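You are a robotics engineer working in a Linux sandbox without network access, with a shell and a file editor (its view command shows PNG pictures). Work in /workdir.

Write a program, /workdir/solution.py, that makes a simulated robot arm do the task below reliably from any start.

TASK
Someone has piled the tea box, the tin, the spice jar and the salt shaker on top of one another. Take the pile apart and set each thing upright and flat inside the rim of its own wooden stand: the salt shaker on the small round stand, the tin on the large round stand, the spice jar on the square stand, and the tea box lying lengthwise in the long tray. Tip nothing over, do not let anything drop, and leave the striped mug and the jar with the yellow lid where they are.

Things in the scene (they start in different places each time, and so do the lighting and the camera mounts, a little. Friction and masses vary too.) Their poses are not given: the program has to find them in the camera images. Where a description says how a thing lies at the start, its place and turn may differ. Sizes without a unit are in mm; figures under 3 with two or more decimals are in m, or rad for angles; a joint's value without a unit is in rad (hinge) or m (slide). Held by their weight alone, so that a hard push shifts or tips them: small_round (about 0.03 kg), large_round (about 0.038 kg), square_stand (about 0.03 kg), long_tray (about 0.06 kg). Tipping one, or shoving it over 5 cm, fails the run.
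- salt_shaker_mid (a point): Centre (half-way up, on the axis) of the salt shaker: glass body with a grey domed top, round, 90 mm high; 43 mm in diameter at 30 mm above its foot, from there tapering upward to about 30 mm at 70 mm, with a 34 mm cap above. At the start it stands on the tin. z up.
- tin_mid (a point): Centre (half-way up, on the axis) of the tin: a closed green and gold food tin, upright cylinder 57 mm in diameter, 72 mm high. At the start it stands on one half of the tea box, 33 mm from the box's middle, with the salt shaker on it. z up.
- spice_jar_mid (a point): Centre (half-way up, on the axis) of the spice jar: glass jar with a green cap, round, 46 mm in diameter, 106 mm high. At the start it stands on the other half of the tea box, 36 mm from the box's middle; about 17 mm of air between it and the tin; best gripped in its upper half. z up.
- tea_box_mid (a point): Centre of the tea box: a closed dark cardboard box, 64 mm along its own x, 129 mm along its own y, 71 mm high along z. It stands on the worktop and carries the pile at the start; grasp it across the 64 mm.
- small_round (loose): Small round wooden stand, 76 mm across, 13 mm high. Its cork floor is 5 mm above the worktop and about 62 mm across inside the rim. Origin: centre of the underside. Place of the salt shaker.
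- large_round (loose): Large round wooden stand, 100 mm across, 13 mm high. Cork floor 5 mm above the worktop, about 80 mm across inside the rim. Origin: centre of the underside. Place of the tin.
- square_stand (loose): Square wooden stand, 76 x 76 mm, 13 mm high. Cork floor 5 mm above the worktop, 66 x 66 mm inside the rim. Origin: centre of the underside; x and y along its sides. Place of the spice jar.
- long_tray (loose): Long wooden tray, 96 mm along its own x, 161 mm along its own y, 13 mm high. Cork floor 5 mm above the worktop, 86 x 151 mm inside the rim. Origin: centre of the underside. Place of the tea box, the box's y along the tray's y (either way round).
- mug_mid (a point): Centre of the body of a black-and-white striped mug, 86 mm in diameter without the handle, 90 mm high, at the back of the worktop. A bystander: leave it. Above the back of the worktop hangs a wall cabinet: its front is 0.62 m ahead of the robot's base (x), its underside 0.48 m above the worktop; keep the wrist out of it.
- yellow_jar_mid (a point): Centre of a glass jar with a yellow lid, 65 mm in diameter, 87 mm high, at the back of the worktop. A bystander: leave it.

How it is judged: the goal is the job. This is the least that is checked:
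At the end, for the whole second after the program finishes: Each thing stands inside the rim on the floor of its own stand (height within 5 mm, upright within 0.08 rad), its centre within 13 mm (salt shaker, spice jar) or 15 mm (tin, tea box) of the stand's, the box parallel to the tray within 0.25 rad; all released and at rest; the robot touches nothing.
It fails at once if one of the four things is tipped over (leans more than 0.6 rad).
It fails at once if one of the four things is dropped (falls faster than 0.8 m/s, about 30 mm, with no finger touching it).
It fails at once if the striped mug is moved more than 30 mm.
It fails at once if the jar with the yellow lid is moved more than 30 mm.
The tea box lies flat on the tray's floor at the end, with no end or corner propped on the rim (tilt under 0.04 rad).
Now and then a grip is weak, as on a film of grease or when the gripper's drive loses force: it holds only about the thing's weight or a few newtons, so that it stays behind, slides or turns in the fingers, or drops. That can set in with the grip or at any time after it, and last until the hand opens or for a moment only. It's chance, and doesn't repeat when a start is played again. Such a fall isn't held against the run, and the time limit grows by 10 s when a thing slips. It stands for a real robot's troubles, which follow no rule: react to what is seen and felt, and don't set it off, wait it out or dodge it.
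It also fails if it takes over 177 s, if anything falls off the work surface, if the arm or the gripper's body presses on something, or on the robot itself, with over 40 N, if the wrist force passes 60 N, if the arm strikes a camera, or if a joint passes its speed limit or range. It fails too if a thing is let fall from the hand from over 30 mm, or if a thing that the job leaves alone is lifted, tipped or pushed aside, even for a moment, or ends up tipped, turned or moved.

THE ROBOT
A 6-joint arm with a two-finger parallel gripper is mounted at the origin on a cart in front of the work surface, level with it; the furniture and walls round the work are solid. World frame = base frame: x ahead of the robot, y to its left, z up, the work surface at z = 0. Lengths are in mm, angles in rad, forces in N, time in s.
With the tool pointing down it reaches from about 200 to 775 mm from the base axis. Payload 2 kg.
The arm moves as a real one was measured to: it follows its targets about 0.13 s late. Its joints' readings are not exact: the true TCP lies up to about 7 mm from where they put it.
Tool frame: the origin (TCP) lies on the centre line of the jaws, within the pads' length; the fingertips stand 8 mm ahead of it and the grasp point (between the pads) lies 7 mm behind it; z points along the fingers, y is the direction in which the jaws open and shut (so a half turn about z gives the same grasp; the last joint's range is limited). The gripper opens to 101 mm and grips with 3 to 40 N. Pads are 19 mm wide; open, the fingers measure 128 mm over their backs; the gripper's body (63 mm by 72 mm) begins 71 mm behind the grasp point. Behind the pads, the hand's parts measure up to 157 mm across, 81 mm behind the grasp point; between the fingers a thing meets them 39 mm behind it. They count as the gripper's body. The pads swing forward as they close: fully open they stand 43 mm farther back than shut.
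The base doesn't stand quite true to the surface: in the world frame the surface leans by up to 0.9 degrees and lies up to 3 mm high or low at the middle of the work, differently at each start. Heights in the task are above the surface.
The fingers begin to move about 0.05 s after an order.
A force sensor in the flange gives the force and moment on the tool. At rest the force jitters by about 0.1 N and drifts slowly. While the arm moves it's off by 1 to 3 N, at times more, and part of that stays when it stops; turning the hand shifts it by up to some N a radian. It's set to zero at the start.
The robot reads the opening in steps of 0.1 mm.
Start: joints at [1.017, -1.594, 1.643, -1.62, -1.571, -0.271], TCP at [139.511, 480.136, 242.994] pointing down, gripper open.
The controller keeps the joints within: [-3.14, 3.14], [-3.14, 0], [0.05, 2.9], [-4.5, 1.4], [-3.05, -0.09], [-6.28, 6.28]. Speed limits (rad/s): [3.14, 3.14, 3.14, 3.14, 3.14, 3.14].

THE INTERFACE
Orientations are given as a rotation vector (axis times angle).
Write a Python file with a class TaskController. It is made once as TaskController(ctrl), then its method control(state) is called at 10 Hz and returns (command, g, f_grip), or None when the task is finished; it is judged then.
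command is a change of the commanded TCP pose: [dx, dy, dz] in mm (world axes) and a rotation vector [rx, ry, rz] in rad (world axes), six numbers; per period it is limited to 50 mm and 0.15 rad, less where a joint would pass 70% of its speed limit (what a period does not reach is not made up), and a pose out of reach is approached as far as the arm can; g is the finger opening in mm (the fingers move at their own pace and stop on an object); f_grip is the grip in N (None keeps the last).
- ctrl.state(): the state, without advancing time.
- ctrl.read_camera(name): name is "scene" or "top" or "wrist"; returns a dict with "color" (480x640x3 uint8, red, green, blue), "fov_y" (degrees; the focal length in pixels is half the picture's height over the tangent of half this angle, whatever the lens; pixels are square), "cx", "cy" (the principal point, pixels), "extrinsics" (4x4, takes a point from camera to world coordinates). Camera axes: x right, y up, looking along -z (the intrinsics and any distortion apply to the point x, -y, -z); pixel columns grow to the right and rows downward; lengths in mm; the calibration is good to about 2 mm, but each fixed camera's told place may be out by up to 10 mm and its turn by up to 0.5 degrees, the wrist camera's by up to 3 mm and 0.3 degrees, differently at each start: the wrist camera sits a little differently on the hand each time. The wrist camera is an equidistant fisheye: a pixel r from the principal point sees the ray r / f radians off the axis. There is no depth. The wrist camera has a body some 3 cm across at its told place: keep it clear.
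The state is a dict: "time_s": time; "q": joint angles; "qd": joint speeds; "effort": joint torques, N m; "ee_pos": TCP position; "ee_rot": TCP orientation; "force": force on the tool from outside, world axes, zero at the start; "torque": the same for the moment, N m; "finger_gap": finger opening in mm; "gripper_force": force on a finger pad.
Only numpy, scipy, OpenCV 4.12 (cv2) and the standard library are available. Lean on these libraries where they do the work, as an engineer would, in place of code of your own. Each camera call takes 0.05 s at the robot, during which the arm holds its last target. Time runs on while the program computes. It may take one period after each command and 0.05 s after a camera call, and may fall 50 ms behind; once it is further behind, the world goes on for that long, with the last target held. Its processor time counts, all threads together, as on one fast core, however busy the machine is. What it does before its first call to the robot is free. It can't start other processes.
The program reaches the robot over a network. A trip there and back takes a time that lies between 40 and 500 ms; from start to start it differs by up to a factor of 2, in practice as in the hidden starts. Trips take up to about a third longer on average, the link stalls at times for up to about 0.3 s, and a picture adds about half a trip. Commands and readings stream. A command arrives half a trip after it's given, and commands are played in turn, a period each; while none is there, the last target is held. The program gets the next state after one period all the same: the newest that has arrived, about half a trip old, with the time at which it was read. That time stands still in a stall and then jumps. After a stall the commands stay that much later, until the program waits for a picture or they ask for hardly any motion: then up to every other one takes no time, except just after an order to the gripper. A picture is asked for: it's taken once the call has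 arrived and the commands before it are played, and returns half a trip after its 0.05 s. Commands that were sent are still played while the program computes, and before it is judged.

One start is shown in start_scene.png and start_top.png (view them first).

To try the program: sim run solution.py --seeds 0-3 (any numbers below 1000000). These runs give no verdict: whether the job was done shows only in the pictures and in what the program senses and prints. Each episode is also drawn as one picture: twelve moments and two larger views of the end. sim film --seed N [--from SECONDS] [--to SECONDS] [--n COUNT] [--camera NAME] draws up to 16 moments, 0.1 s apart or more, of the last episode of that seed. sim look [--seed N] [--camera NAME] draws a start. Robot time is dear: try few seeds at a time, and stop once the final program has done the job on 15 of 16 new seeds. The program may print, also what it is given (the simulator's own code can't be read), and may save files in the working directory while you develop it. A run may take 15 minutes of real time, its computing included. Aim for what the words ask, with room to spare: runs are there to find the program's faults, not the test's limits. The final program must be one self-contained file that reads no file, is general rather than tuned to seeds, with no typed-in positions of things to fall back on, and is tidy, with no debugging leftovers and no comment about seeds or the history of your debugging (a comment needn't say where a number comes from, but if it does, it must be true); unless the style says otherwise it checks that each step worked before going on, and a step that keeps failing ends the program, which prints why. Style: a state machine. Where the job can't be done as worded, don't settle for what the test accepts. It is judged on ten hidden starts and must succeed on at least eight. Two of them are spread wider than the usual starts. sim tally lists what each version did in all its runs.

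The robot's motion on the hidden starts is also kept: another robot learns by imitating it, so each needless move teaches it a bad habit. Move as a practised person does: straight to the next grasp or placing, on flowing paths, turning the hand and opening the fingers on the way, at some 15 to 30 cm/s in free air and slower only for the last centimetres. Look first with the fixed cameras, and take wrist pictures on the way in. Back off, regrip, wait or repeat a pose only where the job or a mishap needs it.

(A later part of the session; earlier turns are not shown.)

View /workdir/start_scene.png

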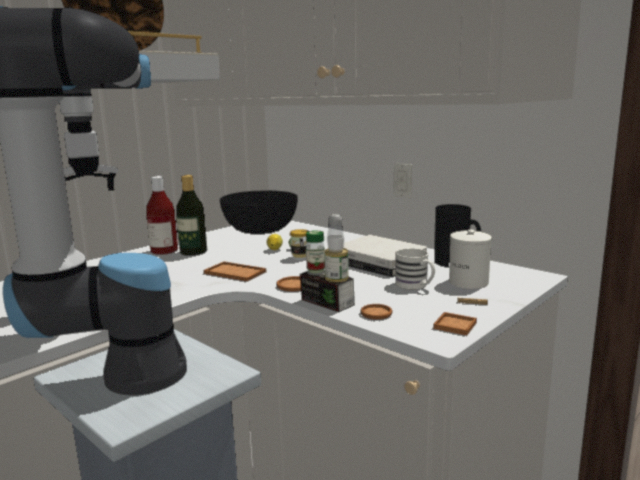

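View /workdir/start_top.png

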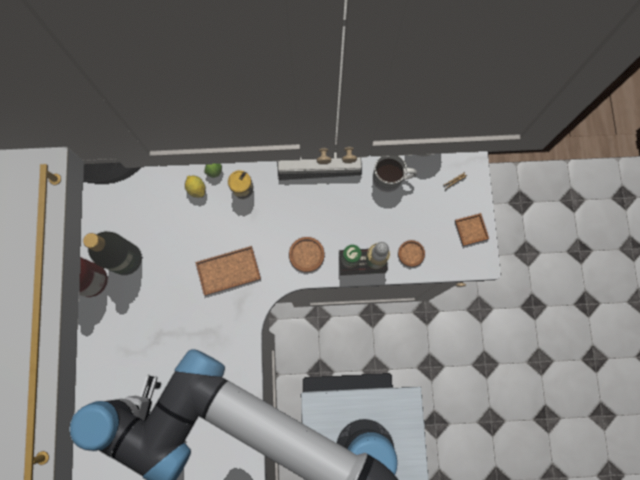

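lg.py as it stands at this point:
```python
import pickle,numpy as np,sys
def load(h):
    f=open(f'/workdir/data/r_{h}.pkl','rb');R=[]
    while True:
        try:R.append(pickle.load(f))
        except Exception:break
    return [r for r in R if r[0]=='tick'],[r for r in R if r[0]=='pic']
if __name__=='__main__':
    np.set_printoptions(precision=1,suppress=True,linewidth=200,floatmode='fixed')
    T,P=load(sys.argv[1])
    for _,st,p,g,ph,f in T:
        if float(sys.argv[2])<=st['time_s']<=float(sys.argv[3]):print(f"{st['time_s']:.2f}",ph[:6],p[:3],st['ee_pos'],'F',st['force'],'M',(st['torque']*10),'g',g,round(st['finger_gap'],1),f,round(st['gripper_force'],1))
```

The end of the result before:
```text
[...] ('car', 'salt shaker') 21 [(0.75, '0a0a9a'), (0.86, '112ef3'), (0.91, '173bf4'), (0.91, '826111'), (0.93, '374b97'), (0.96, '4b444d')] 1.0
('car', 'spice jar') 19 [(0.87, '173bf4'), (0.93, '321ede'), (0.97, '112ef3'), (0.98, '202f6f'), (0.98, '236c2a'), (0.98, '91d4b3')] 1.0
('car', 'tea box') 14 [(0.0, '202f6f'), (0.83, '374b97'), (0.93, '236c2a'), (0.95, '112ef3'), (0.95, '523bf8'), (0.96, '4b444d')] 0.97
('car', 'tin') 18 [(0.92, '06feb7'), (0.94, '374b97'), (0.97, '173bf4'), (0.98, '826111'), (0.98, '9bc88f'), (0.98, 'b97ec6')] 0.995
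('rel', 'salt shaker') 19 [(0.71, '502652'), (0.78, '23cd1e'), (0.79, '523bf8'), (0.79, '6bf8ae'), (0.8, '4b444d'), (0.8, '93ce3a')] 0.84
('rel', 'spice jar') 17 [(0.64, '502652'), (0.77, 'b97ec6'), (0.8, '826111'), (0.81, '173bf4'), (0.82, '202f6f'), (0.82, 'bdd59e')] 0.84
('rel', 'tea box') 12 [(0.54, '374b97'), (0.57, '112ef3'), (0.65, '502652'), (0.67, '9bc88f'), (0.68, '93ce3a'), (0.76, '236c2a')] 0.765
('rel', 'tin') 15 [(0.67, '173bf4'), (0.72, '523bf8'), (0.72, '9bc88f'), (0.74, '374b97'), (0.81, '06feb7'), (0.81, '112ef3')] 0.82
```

```bash
cd /workdir && (cat dev.py; cat <<'EOF'

_Dev = TaskController
class TaskController(_Dev):
    def locate(s, picture, name, blockers, reach, rise, needed=SEEN):
        forced = s.phase is State.CARRY and reach == 24 and name in ("long tray", "square stand")
        return super().locate(picture, name, blockers, reach, rise, 2 if forced else needed)
EOF
) > fake.py; sim run fake.py --seeds 109 | grep -v -e gap -e route
```

```text
seed 109: ran (32.32 s)
  peaks (forces smoothed over 0.04 s; joint_speed as a share of its limit): {'wrist_N': 15.38, 'joint_speed': 0.43}
  printed:
    log 202f6f
    0.0 eye [-2.3 -2.6  0.8] 0.69
    0.0 grasp salt shaker [170.   0.]
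    3.7 locate spice jar [553.5  76.1  72.5] moved [11.5 14.1  1.5] 0.0 0.89
    3.7 locate tin [541.    7.3  72.6] moved [-1.7 -0.7  0.1] 0.0 0.85
    3.7 locate tea box [552.2  39.7   1.4] moved [ 4.3 -0.8 -0. ] 168.75 0.89
    3.7 locate salt shaker [544.5   7.7 144.6] moved [ 3.5  0.4 -0. ] 0.0 0.88
    7.1 held same 0.89
    7.1 locate small round stand [476.  240.3  -1.3] moved [-3.   3.7 -2.7] 90.0 1.0
    8.5 touch -0.6 -4.0 10.89
    9.0 locate small round stand [476.2 239.5  -1.2] moved [ 0.2 -0.8  0.1] 90.0 0.97
    9.0 locate salt shaker [476.4 240.4   4.2] moved [0.2 0.  0.5] 0.0 0.88
    The salt shaker stands on the small round stand, 1 mm off its middle.
    9.0 grasp spice jar [230.   5.]
    11.1 locate spice jar [550.   77.3  72.8] moved [-3.5  1.2  0.3] 0.0 0.85
    14.8 held same 0.92
    14.8 locate square stand [ 564.7 -271.3    6.2] moved [-8.   4.6  4.7] 85.85 0.98
    15.0 locate square stand [ 564.6 -271.     6.4] moved [-8.1  4.9  4.9] 85.82 1.0
    16.3 touch 1.12 -1.3 10.14
    16.7 locate square stand [ 564.8 -271.4    6.7] moved [ 0.2 -0.4  0.4] 85.7 0.95
    16.7 locate spice jar [ 565.8 -269.4   12.8] moved [0.9 1.7 1.4] 0.0 0.83
    The spice jar stands on the square stand, 2 mm off its middle.
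    16.7 grasp tin [230.   0.]
    18.6 locate tin [541.2   8.   72.8] moved [0.2 0.7 0.2] 0.0 0.84
    21.3 held same 0.85
    21.3 locate large round stand [ 489.9 -113.4    2.8] moved [-6.6  2.5  1.4] 90.0 1.0
    22.5 touch 0.16 -2.0 8.96
    23.0 locate large round stand [ 490.2 -113.9    3.3] moved [ 0.3 -0.4  0.4] 90.0 0.97
    23.0 locate tin [ 490.1 -113.7    8.8] moved [ 0.1 -0.2  0.9] 0.0 0.79
    The tin stands on the large round stand, 0 mm off its middle.
    23.0 grasp tea box [258.8   0. ]
    24.6 locate tea box [547.1  41.1   2.6] moved [-5.1  1.4  1.2] 168.75 0.87
    27.9 held same 0.61
    27.9 held moved [-0.1 -3.5 -2.9] 4.53 0.42
    27.9 locate long tray [561.9 427.6   1.5] moved [-2.1  4.8  0. ] 178.4 1.0
    28.1 locate long tray [562.  427.5   1.8] moved [-2.   4.6  0.3] 178.1 1.0
    29.9 touch -2.73 -5.9 9.15
    30.3 locate long tray [562.5 427.3   1.9] moved [ 0.5 -0.1  0.1] 177.9 0.97
    30.3 locate tea box [561.2 426.8   7.3] moved [-0.8 -0.7  0.6] 178.17 0.81
    The tea box stands on the long tray, 2 mm off its middle.
    Done: all four things are in their stands.
    cpu [ 70.7  74.9  83.5  85.7 110.2 136. ]
seed 109 drawn, picture: /workdir/pics/film_81_109.png
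1 run
```

```bash
cd /workdir && md5sum solution.py && grep -c 'note(' solution.py; sim run solution.py --seeds 110-114
```

```text
2133d7f608cdf1c38fb314958807dbbd  solution.py
0
seed 110: ran (29.76 s)
  peaks (forces smoothed over 0.04 s; joint_speed as a share of its limit): {'wrist_N': 13.36, 'joint_speed': 0.43}
  printed:
    The salt shaker stands on the small round stand, 1 mm off its middle.
    The spice jar stands on the square stand, 1 mm off its middle.
    The tin stands on the large round stand, 1 mm off its middle.
    The tea box stands on the long tray, 0 mm off its middle.
    Done: all four things are in their stands.
seed 111: ran (34.94 s)
  peaks (forces smoothed over 0.04 s; joint_speed as a share of its limit): {'wrist_N': 14.83, 'joint_speed': 0.44}
  printed:
    The salt shaker stands on the small round stand, 2 mm off its middle.
    The spice jar stands on the square stand, 1 mm off its middle.
    The tin stands on the large round stand, 0 mm off its middle.
    CARRY: the tea box has slipped from the fingers.
    The tea box stands on the long tray, 1 mm off its middle.
    Done: all four things are in their stands.
seed 112: ran (40.91 s)
  peaks (forces smoothed over 0.04 s; joint_speed as a share of its limit): {'wrist_N': 15.73, 'joint_speed': 0.44}
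  printed:
    The salt shaker stands on the small round stand, 2 mm off its middle.
    CARRY: the spice jar has slipped from the fingers.
    CARRY: the spice jar has slipped from the fingers.
    The spice jar stands on the square stand, 2 mm off its middle.
    The tin stands on the large round stand, 1 mm off its middle.
    The tea box stands on the long tray, 4 mm off its middle.
    Done: all four things are in their stands.
seed 113: ran (39.38 s)
  peaks (forces smoothed over 0.04 s; joint_speed as a share of its limit): {'wrist_N': 15.61, 'joint_speed': 0.43}
  printed:
    The salt shaker stands on the small round stand, 0 mm off its middle.
    The spice jar stands on the square stand, 1 mm off its middle.
    CARRY: the tin has slipped from the fingers.
    The tin stands on the large round stand, 1 mm off its middle.
    The tea box stands on the long tray, 2 mm off its middle.
    Done: all four things are in their stands.
seed 114: ran (31.76 s)
  peaks (forces smoothed over 0.04 s; joint_speed as a share of its limit): {'wrist_N': 14.22, 'joint_speed': 0.44}
  printed:
    The salt shaker stands on the small round stand, 1 mm off its middle.
    The spice jar stands on the square stand, 0 mm off its middle.
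    The tin stands on the large round stand, 1 mm off its middle.
    CARRY: the tea box has slipped from the fingers.
    The tea box stands on the long tray, 2 mm off its middle.
    Done: all four things are in their stands.
seed 110 drawn, picture: /workdir/pics/film_86_110.png
seed 111 drawn, picture: /workdir/pics/film_86_111.png
seed 112 drawn, picture: /workdir/pics/film_86_112.png
seed 113 drawn, picture: /workdir/pics/film_86_113.png
seed 114 drawn, picture: /workdir/pics/film_86_114.png
5 run
```

```bash
cd /workdir && sim tally | tail -6; sim film --seed 112 --from 12 --to 21 --n 16 --camera wrist
```

View /workdir/pics/film_86_112.png

```text
version 15, dev.py: 1 runs, on seeds 20; peak wrist force 15 N, highest fall 0 mm, largest shift of a thing to be left alone 0 mm
version 16, fake.py: 1 runs, on seeds 30; peak wrist force 14 N, highest fall 0 mm, largest shift of a thing to be left alone 0 mm
version 17, solution.py: 10 runs, on seeds 100-109; peak wrist force 15 N, highest fall 0 mm, largest shift of a thing to be left alone 0 mm
version 18, dev.py: 1 runs, on seeds 109; peak wrist force 15 N, highest fall 0 mm, largest shift of a thing to be left alone 0 mm
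version 19, fake.py: 1 runs, on seeds 109; peak wrist force 15 N, highest fall 0 mm, largest shift of a thing to be left alone 0 mm
version 20, solution.py as it stands: 5 runs, on seeds 110-114; peak wrist force 16 N, highest fall 0 mm, largest shift of a thing to be left alone 0 mm
picture: /workdir/pics/part_1_112.png
```

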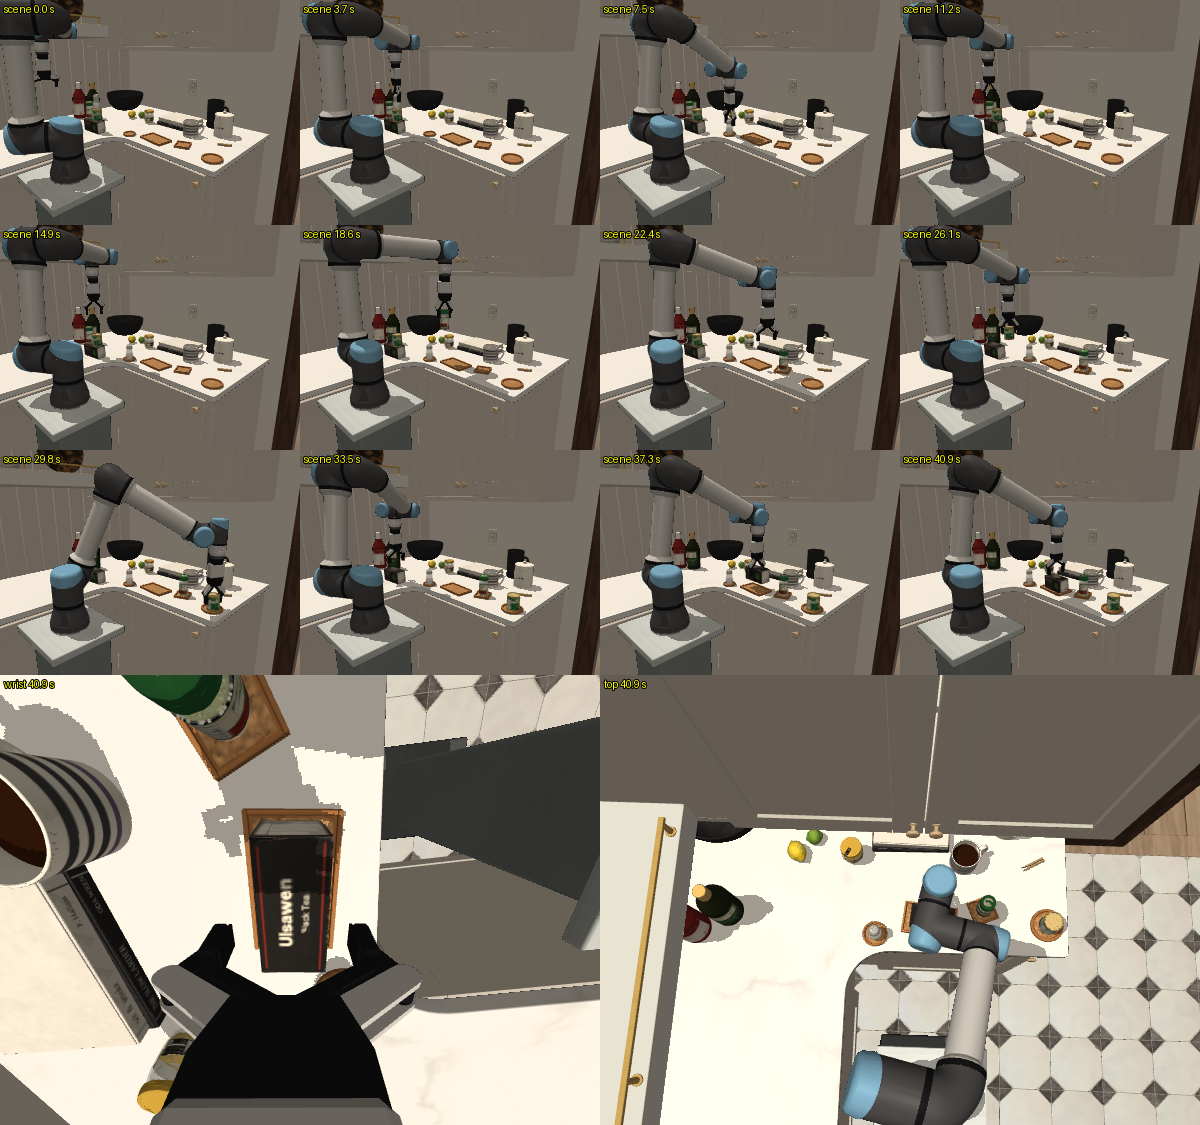

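View /workdir/pics/part_1_112.png

```bash
cd /workdir && python3 -c "
import cv2,numpy as np
ims=[cv2.resize(cv2.imread(f'pics/film_86_{s}.png')[675:],None,fx=.7,fy=.7,interpolation=cv2.INTER_AREA) for s in (110,111,113,114)]
cv2.imwrite('a.png',np.vstack([np.hstack(ims[i:i+2]) for i in (0,2)]))"
```

View /workdir/a.png

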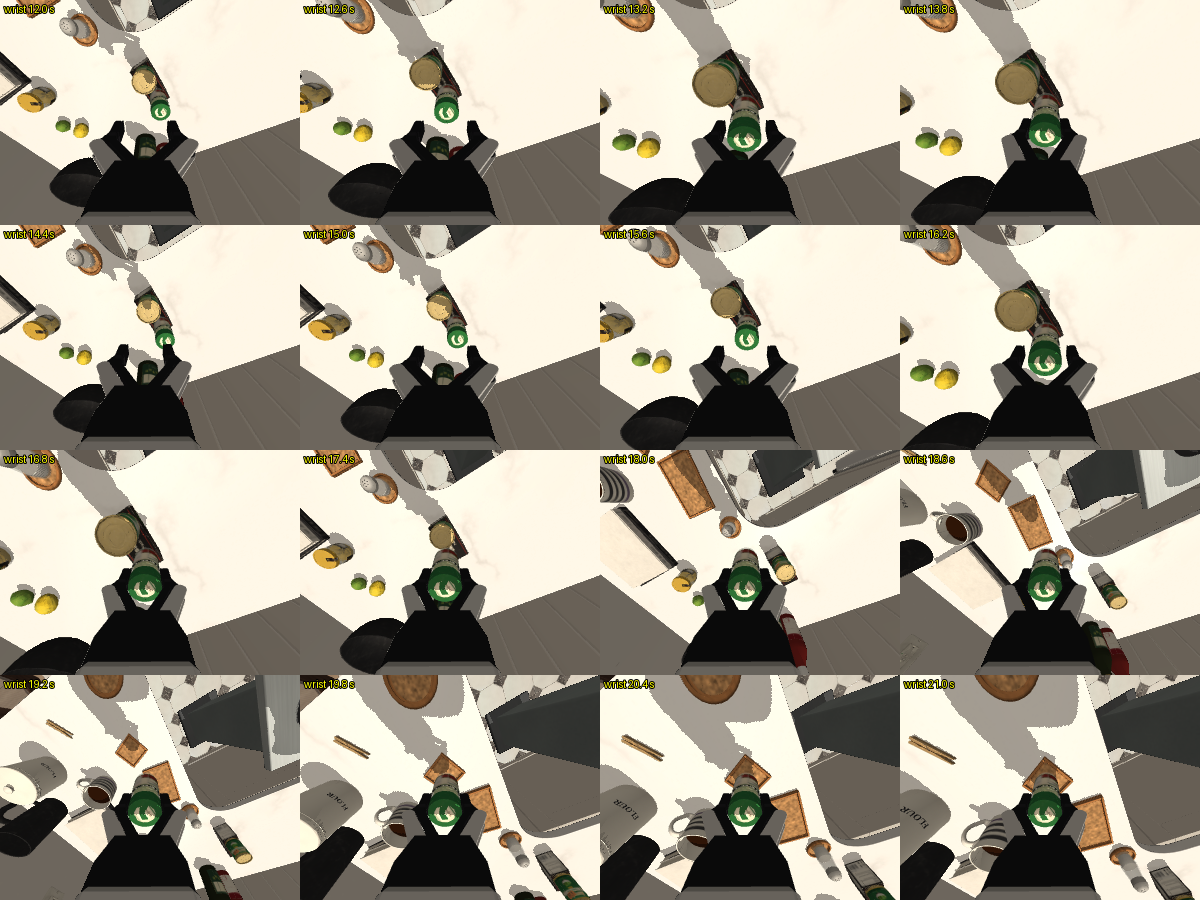

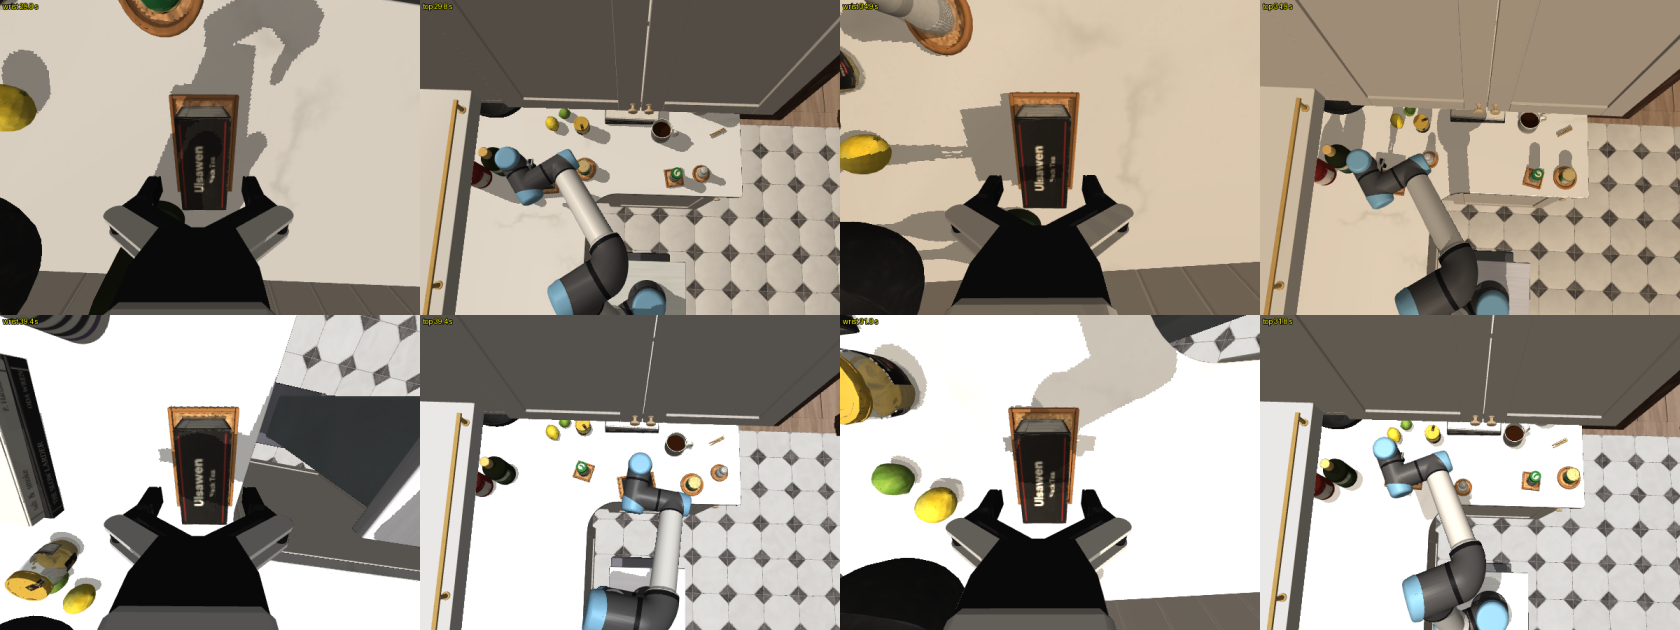

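```bash
cd /workdir && sim run solution.py --seeds 115-120
```

```text
seed 115: ran (31.29 s, 0.13 s of it while the program computed)
  peaks (forces smoothed over 0.04 s; joint_speed as a share of its limit): {'wrist_N': 35.54, 'joint_speed': 0.44}
  printed:
    The salt shaker stands on the small round stand, 2 mm off its middle.
    CARRY: the spice jar has slipped from the fingers.
    The spice jar stands on the square stand, 0 mm off its middle.
    CARRY: the tin has slipped from the fingers.
    APPROACH: the tin is not where it was expected.
    Stopped: the tin does not stand anywhere near where it was lost; it may have toppled.
seed 116: ran (30.19 s)
  peaks (forces smoothed over 0.04 s; joint_speed as a share of its limit): {'wrist_N': 15.2, 'joint_speed': 0.46}
  printed:
    The salt shaker stands on the small round stand, 1 mm off its middle.
    The spice jar stands on the square stand, 1 mm off its middle.
    The tin stands on the large round stand, 3 mm off its middle.
    The tea box stands on the long tray, 1 mm off its middle.
    Done: all four things are in their stands.
seed 117: ran (36.92 s)
  peaks (forces smoothed over 0.04 s; joint_speed as a share of its limit): {'wrist_N': 15.47, 'joint_speed': 0.39}
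  printed:
    The salt shaker stands on the small round stand, 1 mm off its middle.
    The spice jar stands on the square stand, 2 mm off its middle.
    The tin stands on the large round stand, 1 mm off its middle.
    The tea box stands on the long tray, 2 mm off its middle.
    Done: all four things are in their stands.
seed 118: ran (34.36 s)
  peaks (forces smoothed over 0.04 s; joint_speed as a share of its limit): {'wrist_N': 15.34, 'joint_speed': 0.43}
  printed:
    CARRY: the salt shaker has slipped from the fingers.
    The salt shaker stands on the small round stand, 0 mm off its middle.
    The spice jar stands on the square stand, 1 mm off its middle.
    The tin stands on the large round stand, 0 mm off its middle.
    The tea box stands on the long tray, 1 mm off its middle.
    Done: all four things are in their stands.
seed 119: ran (35.38 s)
  peaks (forces smoothed over 0.04 s; joint_speed as a share of its limit): {'wrist_N': 14.86, 'joint_speed': 0.42}
  printed:
    The salt shaker stands on the small round stand, 0 mm off its middle.
    The spice jar stands on the square stand, 3 mm off its middle.
    The tin stands on the large round stand, 2 mm off its middle.
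    The tea box stands on the long tray, 3 mm off its middle.
    Done: all four things are in their stands.
seed 120: ran (39.28 s, 1.13 s of it while the program computed)
  peaks (forces smoothed over 0.04 s; joint_speed as a share of its limit): {'wrist_N': 14.34, 'joint_speed': 0.44}
  printed:
    The salt shaker stands on the small round stand, 1 mm off its middle.
    GRASP: the grip on the spice jar is weak.
    The spice jar stands on the square stand, 1 mm off its middle.
    The tin stands on the large round stand, 2 mm off its middle.
    APPROACH: the tea box is not where it was expected.
    The tea box stands on the long tray, 3 mm off its middle.
    Done: all four things are in their stands.
seed 115 drawn, picture: /workdir/pics/film_92_115.png
seed 116 drawn, picture: /workdir/pics/film_92_116.png
seed 117 drawn, picture: /workdir/pics/film_92_117.png
seed 118 drawn, picture: /workdir/pics/film_92_118.png
seed 119 drawn, picture: /workdir/pics/film_92_119.png
seed 120 drawn, picture: /workdir/pics/film_92_120.png
6 run
```

View /workdir/pics/film_92_115.png

View /workdir/pics/film_92_120.png

```bash
cd /workdir && sim tally | tail -1
```

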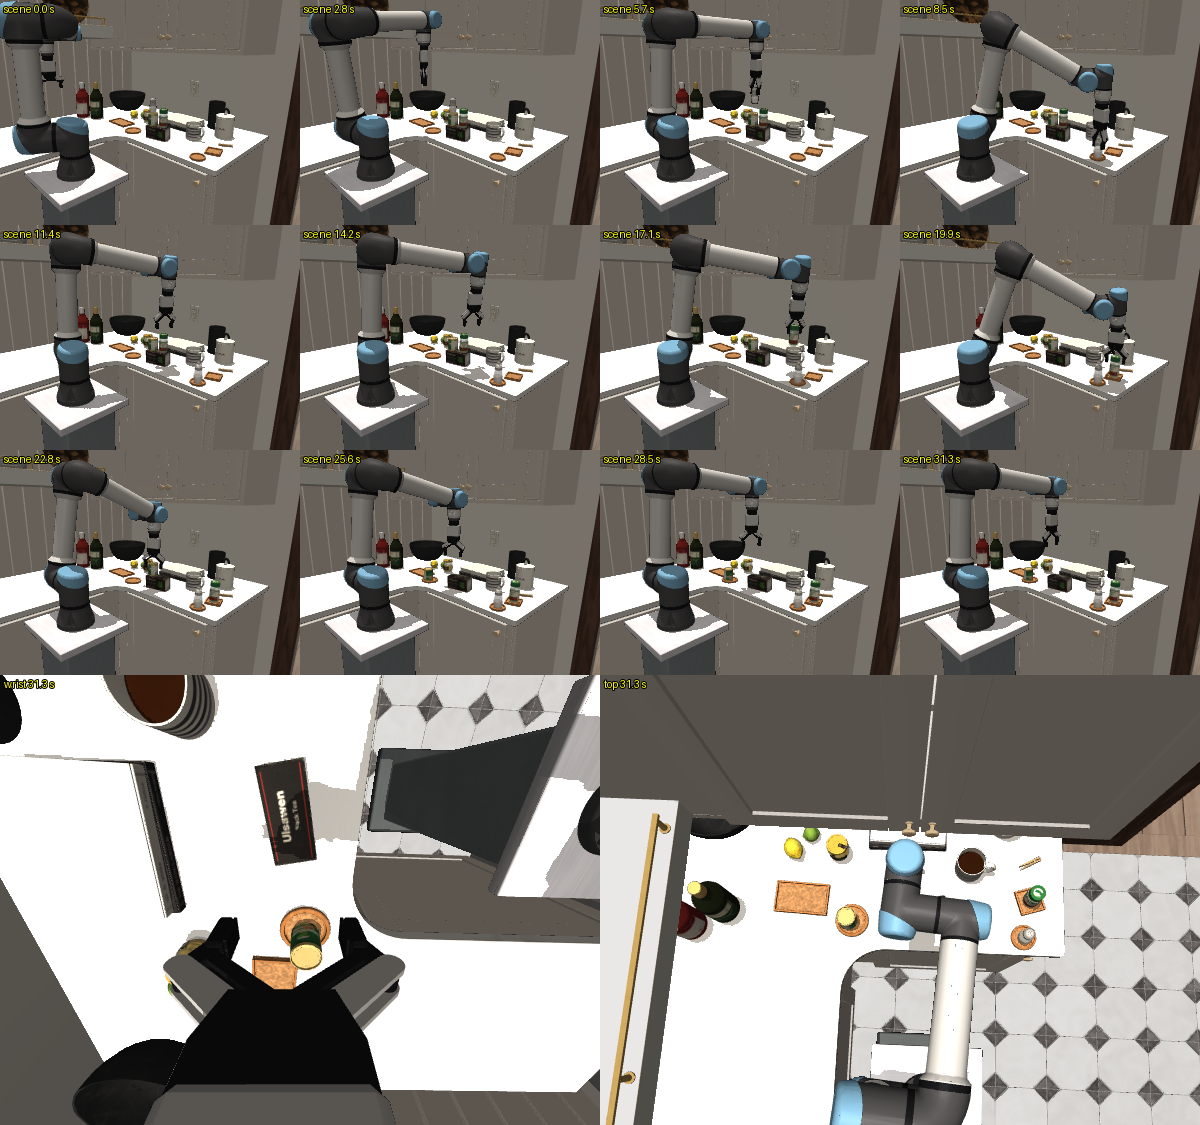

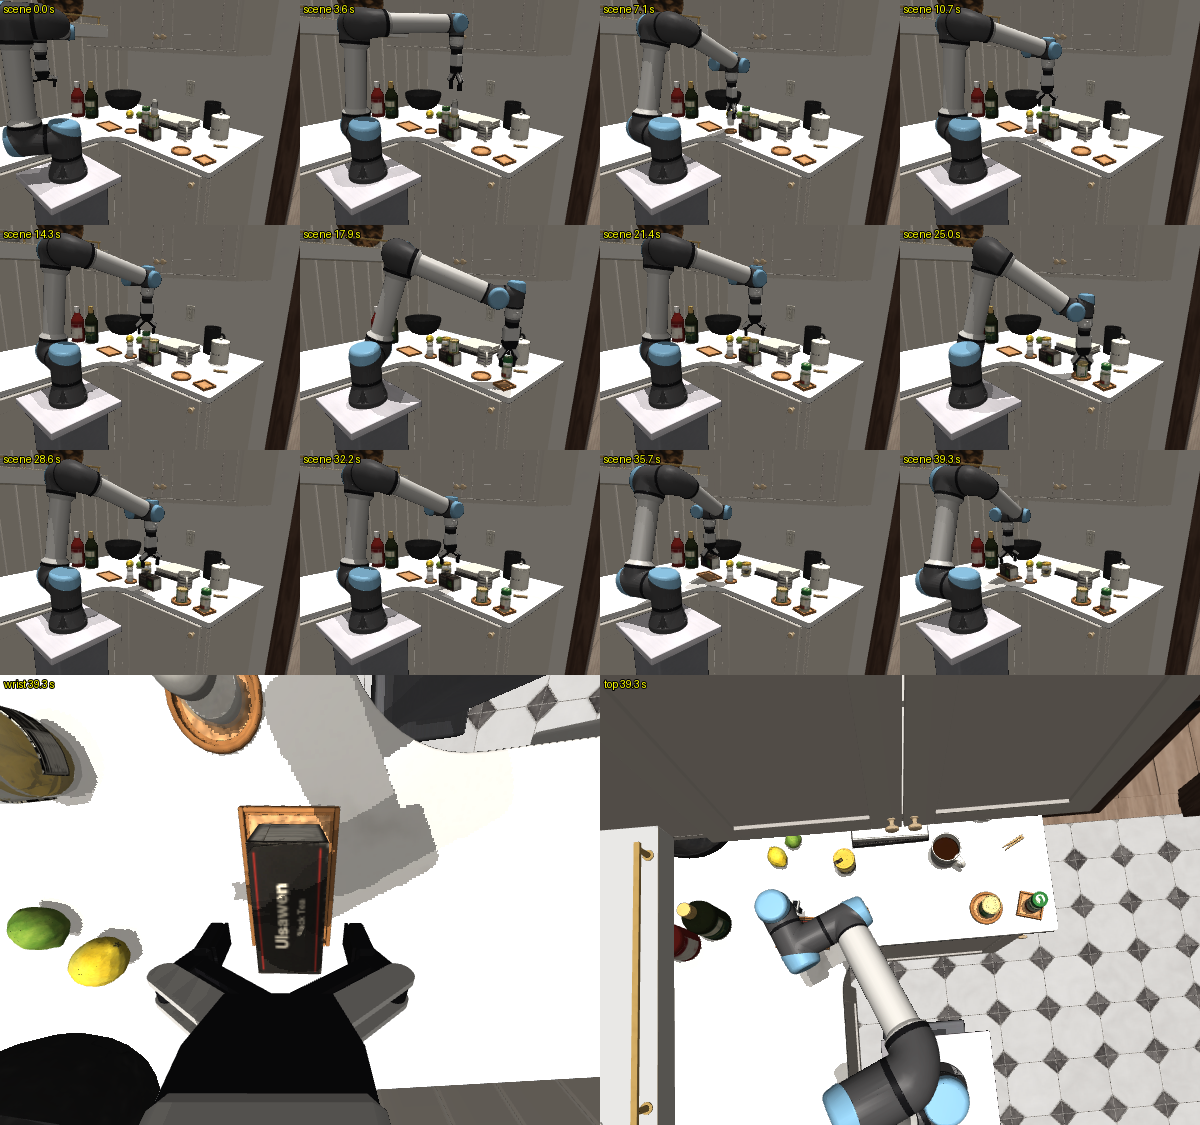

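```text
version 20, solution.py as it stands: 11 runs, on seeds 110-120; peak wrist force 36 N, highest fall 22 mm, largest shift of a thing to be left alone 0 mm
```

```bash
cd /workdir && sim film --seed 115 --from 23 --to 26 --n 16 --camera wrist; sim film --seed 115 --from 23.2 --to 25.4 --n 12 --camera scene;  sim film --seed 115 --from 26 --to 31.3 --n 12 --camera wrist
```

```text
picture: /workdir/pics/part_2_115.png
picture: /workdir/pics/part_3_115.png
picture: /workdir/pics/part_4_115.png
```

View /workdir/pics/part_2_115.png

View /workdir/pics/part_3_115.png

View /workdir/pics/part_4_115.png

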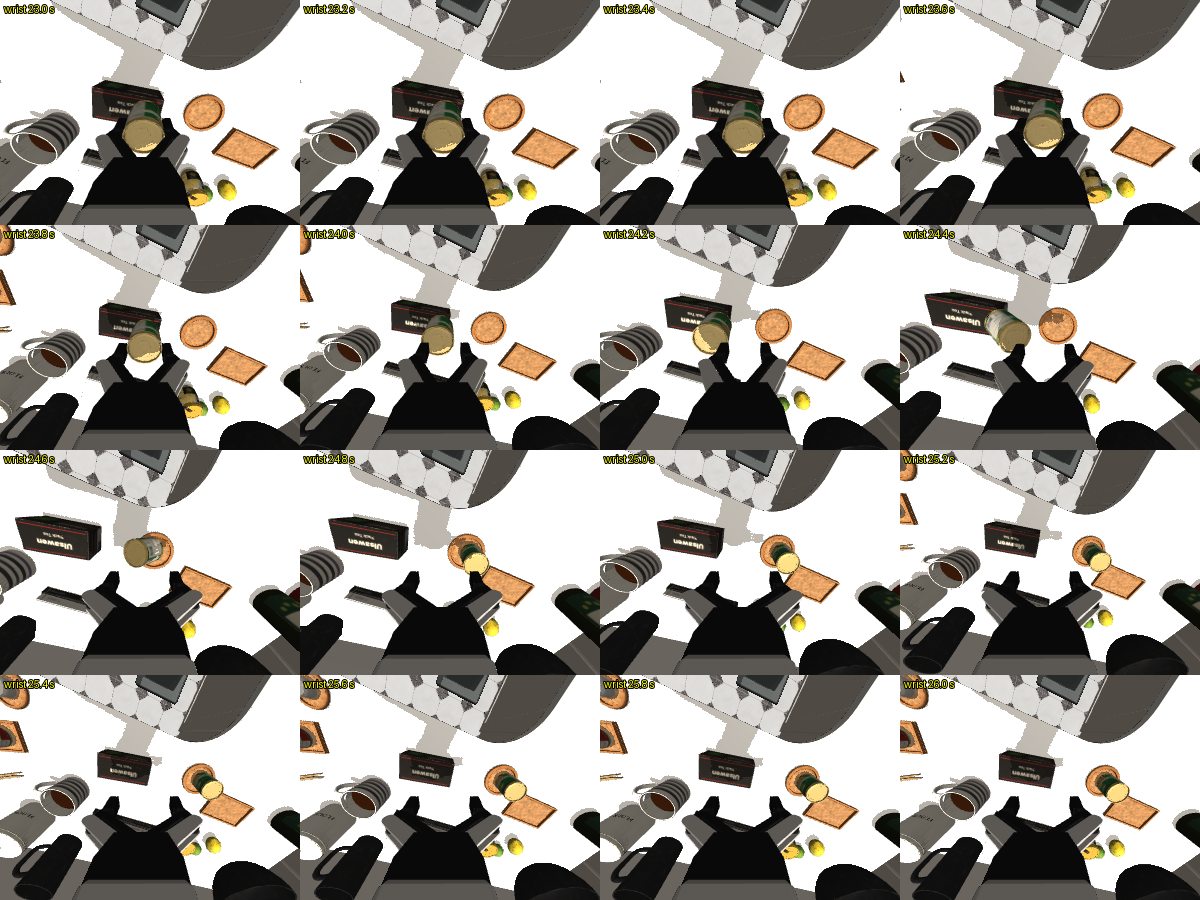

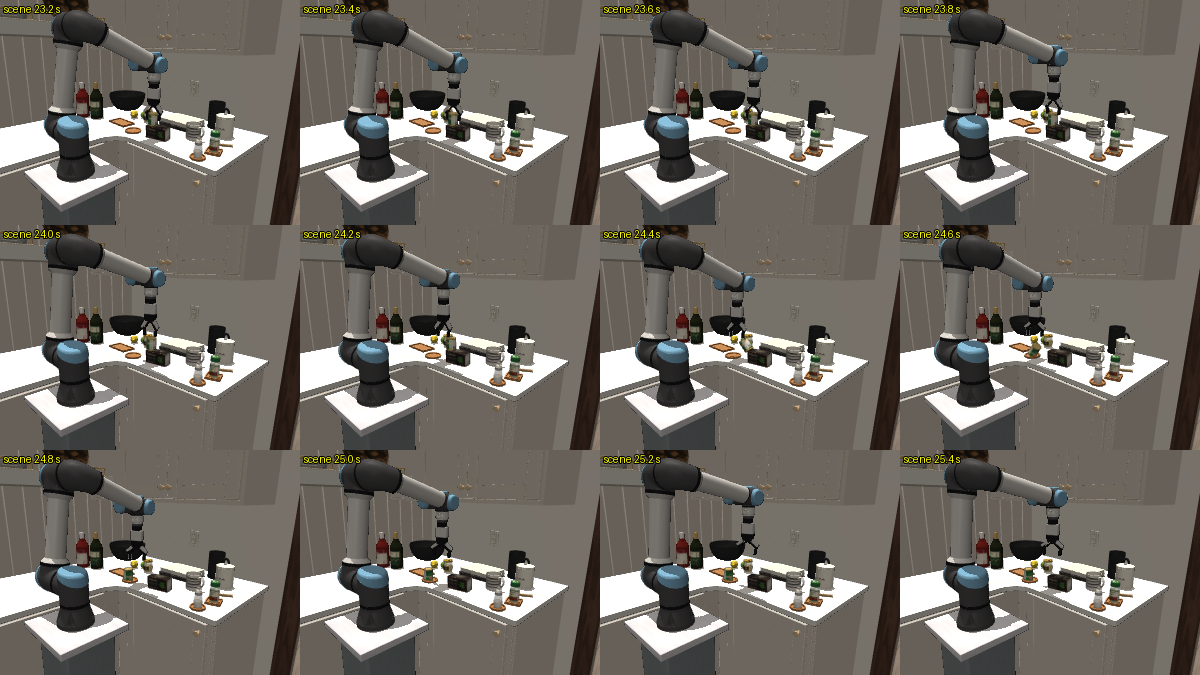

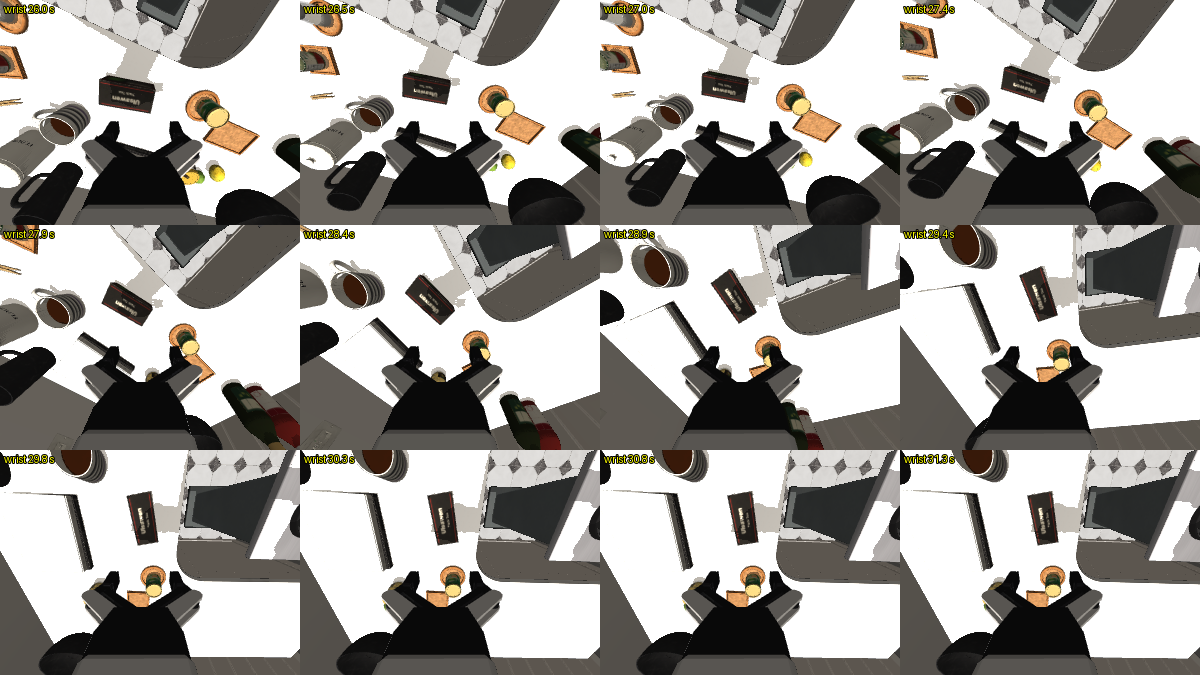

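```bash
cd /workdir && sim run dev.py --seeds 120 | grep -v -e gap -e route
```

```bash
cd /workdir && cat > t15.py <<'EOF'
import lg,glob,os,numpy as np
for f in sorted(glob.glob('data/r_*.pkl'),key=os.path.getmtime)[5:]:
    h=os.path.basename(f)[2:8];T,P=lg.load(h);runs=[];prev=None
    for r in T:
        if r[4]=='CARRY' and prev!='CARRY':runs.append([])
        if r[4]=='CARRY' and r[5]==14:runs[-1].append(r[1]['gripper_force'])
        if prev=='CARRY' and r[4]=='RECOVER':runs[-1].append(-1)
        prev=r[4]
    print(h,[ (np.round(x,0).astype(int).tolist()[:12] if x[-1]==-1 or min(x)<10 else round(float(min(x)),1)) for x in runs if x])
EOF
python3 t15.py
```

```text
seed 120: ran (39.32 s, 1.25 s of it while the program computed)
  peaks (forces smoothed over 0.04 s; joint_speed as a share of its limit): {'wrist_N': 14.34, 'joint_speed': 0.44}
  printed:
    log 1f4a27
    0.0 eye [-1.6  1.5  0.6] 0.75
    0.0 grasp salt shaker [170.   0.]
    3.5 locate spice jar [552.7  94.   61.3] moved [10.7 10.  -9.7] 0.0 0.9
    3.5 locate tin [542.5  23.9  61.4] moved [-3.  -1.5  0.1] 0.0 0.8
    3.5 locate tea box [548.9  57.5  -9.7] moved [-0.1 -0.7 -0. ] 173.64 0.92
    3.5 locate salt shaker [547.   22.3 133.5] moved [ 4.4 -1.6  0.1] 0.0 0.85
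    6.8 held same 0.7
    6.8 locate small round stand [523.9 198.3  -8.9] moved [-6.9  3.4  0.8] 90.0 1.0
    8.1 touch -0.99 -3.3 5.63
    8.5 locate small round stand [524.5 197.5  -8.3] moved [ 0.6 -0.9  0.6] 90.0 0.92
    8.5 locate salt shaker [523.5 198.5  -3.4] moved [-0.4  0.2  0.5] -0.0 0.74
    The salt shaker stands on the small round stand, 1 mm off its middle.
    8.5 grasp spice jar [230.   5.]
    10.4 locate spice jar [549.5  96.1  61.3] moved [-3.2  2.1 -0. ] 0.0 0.77
    GRASP: the grip on the spice jar is weak.
    12.7 grasp spice jar [230.   5.]
    13.8 locate spice jar [550.7 100.2  64.9] moved [1.2 4.1 3.6] -0.0 0.92
    17.6 held same 0.95
    17.6 locate square stand [ 507.6 -327.2   -4.9] moved [-10.3   2.8   4.8] 72.11 0.95
    18.6 touch 2.8 -0.6 10.7
    19.0 locate square stand [ 508.2 -326.6   -4.9] moved [ 0.5  0.6 -0. ] 71.84 0.7
    19.0 locate spice jar [ 508.8 -325.5    0.9] moved [2.1 1.  0.9] -0.01 0.72
    The spice jar stands on the square stand, 1 mm off its middle.
    19.0 grasp tin [230.   0.]
    21.2 locate tin [543.3  30.8  62.2] moved [0.8 7.  0.8] 0.0 0.74
    24.1 held same 0.66
    24.1 locate large round stand [ 511.7 -192.6   -5.2] moved [-9.1  1.1  4.5] 180.0 0.99
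    25.4 touch -1.04 -2.7 5.98
    25.8 locate large round stand [ 512.  -192.1   -4.7] moved [0.4 0.5 0.5] 180.0 0.89
    25.8 locate tin [ 510.5 -193.9    0.8] moved [-1.1 -1.3  1. ] 0.0 0.66
    The tin stands on the large round stand, 2 mm off its middle.
    25.8 grasp tea box [263.6   0. ]
    27.8 locate tea box [550.   59.9  -9.7] moved [ 1.1  2.4 -0. ] 173.39 0.44
    APPROACH: the tea box is not where it was expected.
    29.5 scan [546.   58.3  -5.5] 1.57 1.0
    29.5 grasp tea box [263.1   0. ]
    32.7 locate tea box [545.   58.4  -4. ] moved [-1.   0.1  1.6] 173.93 0.95
    36.1 held same 0.71
    36.1 locate long tray [484.5 365.9 -10. ] moved [-7.5  5.6 -0.3] 171.13 0.89
    37.0 touch 4.25 0.1 13.22
    37.4 locate long tray [484.2 365.9  -9.9] moved [-0.3  0.   0. ] 171.04 0.86
    37.4 locate tea box [486.8 368.4  -4.9] moved [0.8 2.5 0.1] 170.8 0.49
    The tea box stands on the long tray, 4 mm off its middle.
    Done: all four things are in their stands.
    cpu [  86.9   97.4  106.9  117.9  120.1 2194.8]
seed 120 drawn, picture: /workdir/pics/film_93_120.png
1 run
```

```text
6c4c9d [[12, 12, 12, 13, 13, 13, 13, 13, 13, 13, 13, 13]]
0a0a9a [[12, 12, 12, 13, 13, 13, 13, 13, 13, 13, 13, 13]]
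6bf8ae [12.4, [14, 14, 14, 14, 14, 14, 14, 14, 14, 14, 14, 14]]
321ede [12.6, [14, 14, 14, 14, 14, 14, 14, 14, 14, 14, 14, 14]]
29e838 [12.1, 13.8, [14, 14, 14, 15, 15, 15, 15, 15, 15, 15, 15, 15]]
bdd59e [12.3, 14.5, [15, 15, 15, 16, 16, 16, 16, 16, 16, 16, 16, 16]]
91d4b3 [12.3, 13.1, 13.1, 14.1]
23cd1e [12.8, 13.7, 14.7, 17.8]
9bc88f [12.4, 14.0, 14.8, 15.3]
4b444d [12.5, 13.7, 14.8, 17.5]
236c2a [13.0, 14.1, 15.4, 16.8]
173bf4 [[12, 12, 12, 0, 0, 0, 0, 0, 0, -1], 12.2, [14, 14, 14, 14, 14, 0, 0, 0, 0, 0, 0, 0], 14.0, 14.5, [18, 17, 17, 17, 17, 16, 16, -1], [15, 18, 18, 17, 17, 17, 17, 17, 17, 17, 17, 17]]
826111 [[12, 12, 12, 0, 0, 0, 0, 0, 0, 0, -1], 12.1, [14, 14, 14, 0, 0, 0, 0, 0, 0, 0, -1], 14.1, [14, 14, 16, 16, 16, 16, 16, 16, 16, 16, 16, 16], 13.3, [16, 16, 17, 17, 17, 17, 17, 0, -1], [17, 17, 17, 17, 17, 17, 17, 17, 17, 17, 17, 17]]
06feb7 [12.4, 13.9, 14.8, 17.5]
523bf8 [12.6, 14.4, 15.6, 16.2]
b97ec6 [[13, 13, 13, 10, 15, 15, 15, 15, 15, 15, 15, 15], 14.1, 14.6, 15.6]
93ce3a [12.5, 14.4, 15.1, 17.4]
502652 [12.3, 12.0, 15.3, 18.0]
374b97 [12.8, 14.0, 15.4, 16.6]
112ef3 [[13, 13, 13, 13, 13, -1], 12.5, [14, 14, 8, 8, 6, 7, -1], 13.7, 14.2, 15.8]
202f6f [12.2, 13.5, 13.6, 14.9]
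1f4a27 [12.2, 14.4, 10.2, 17.2]
```

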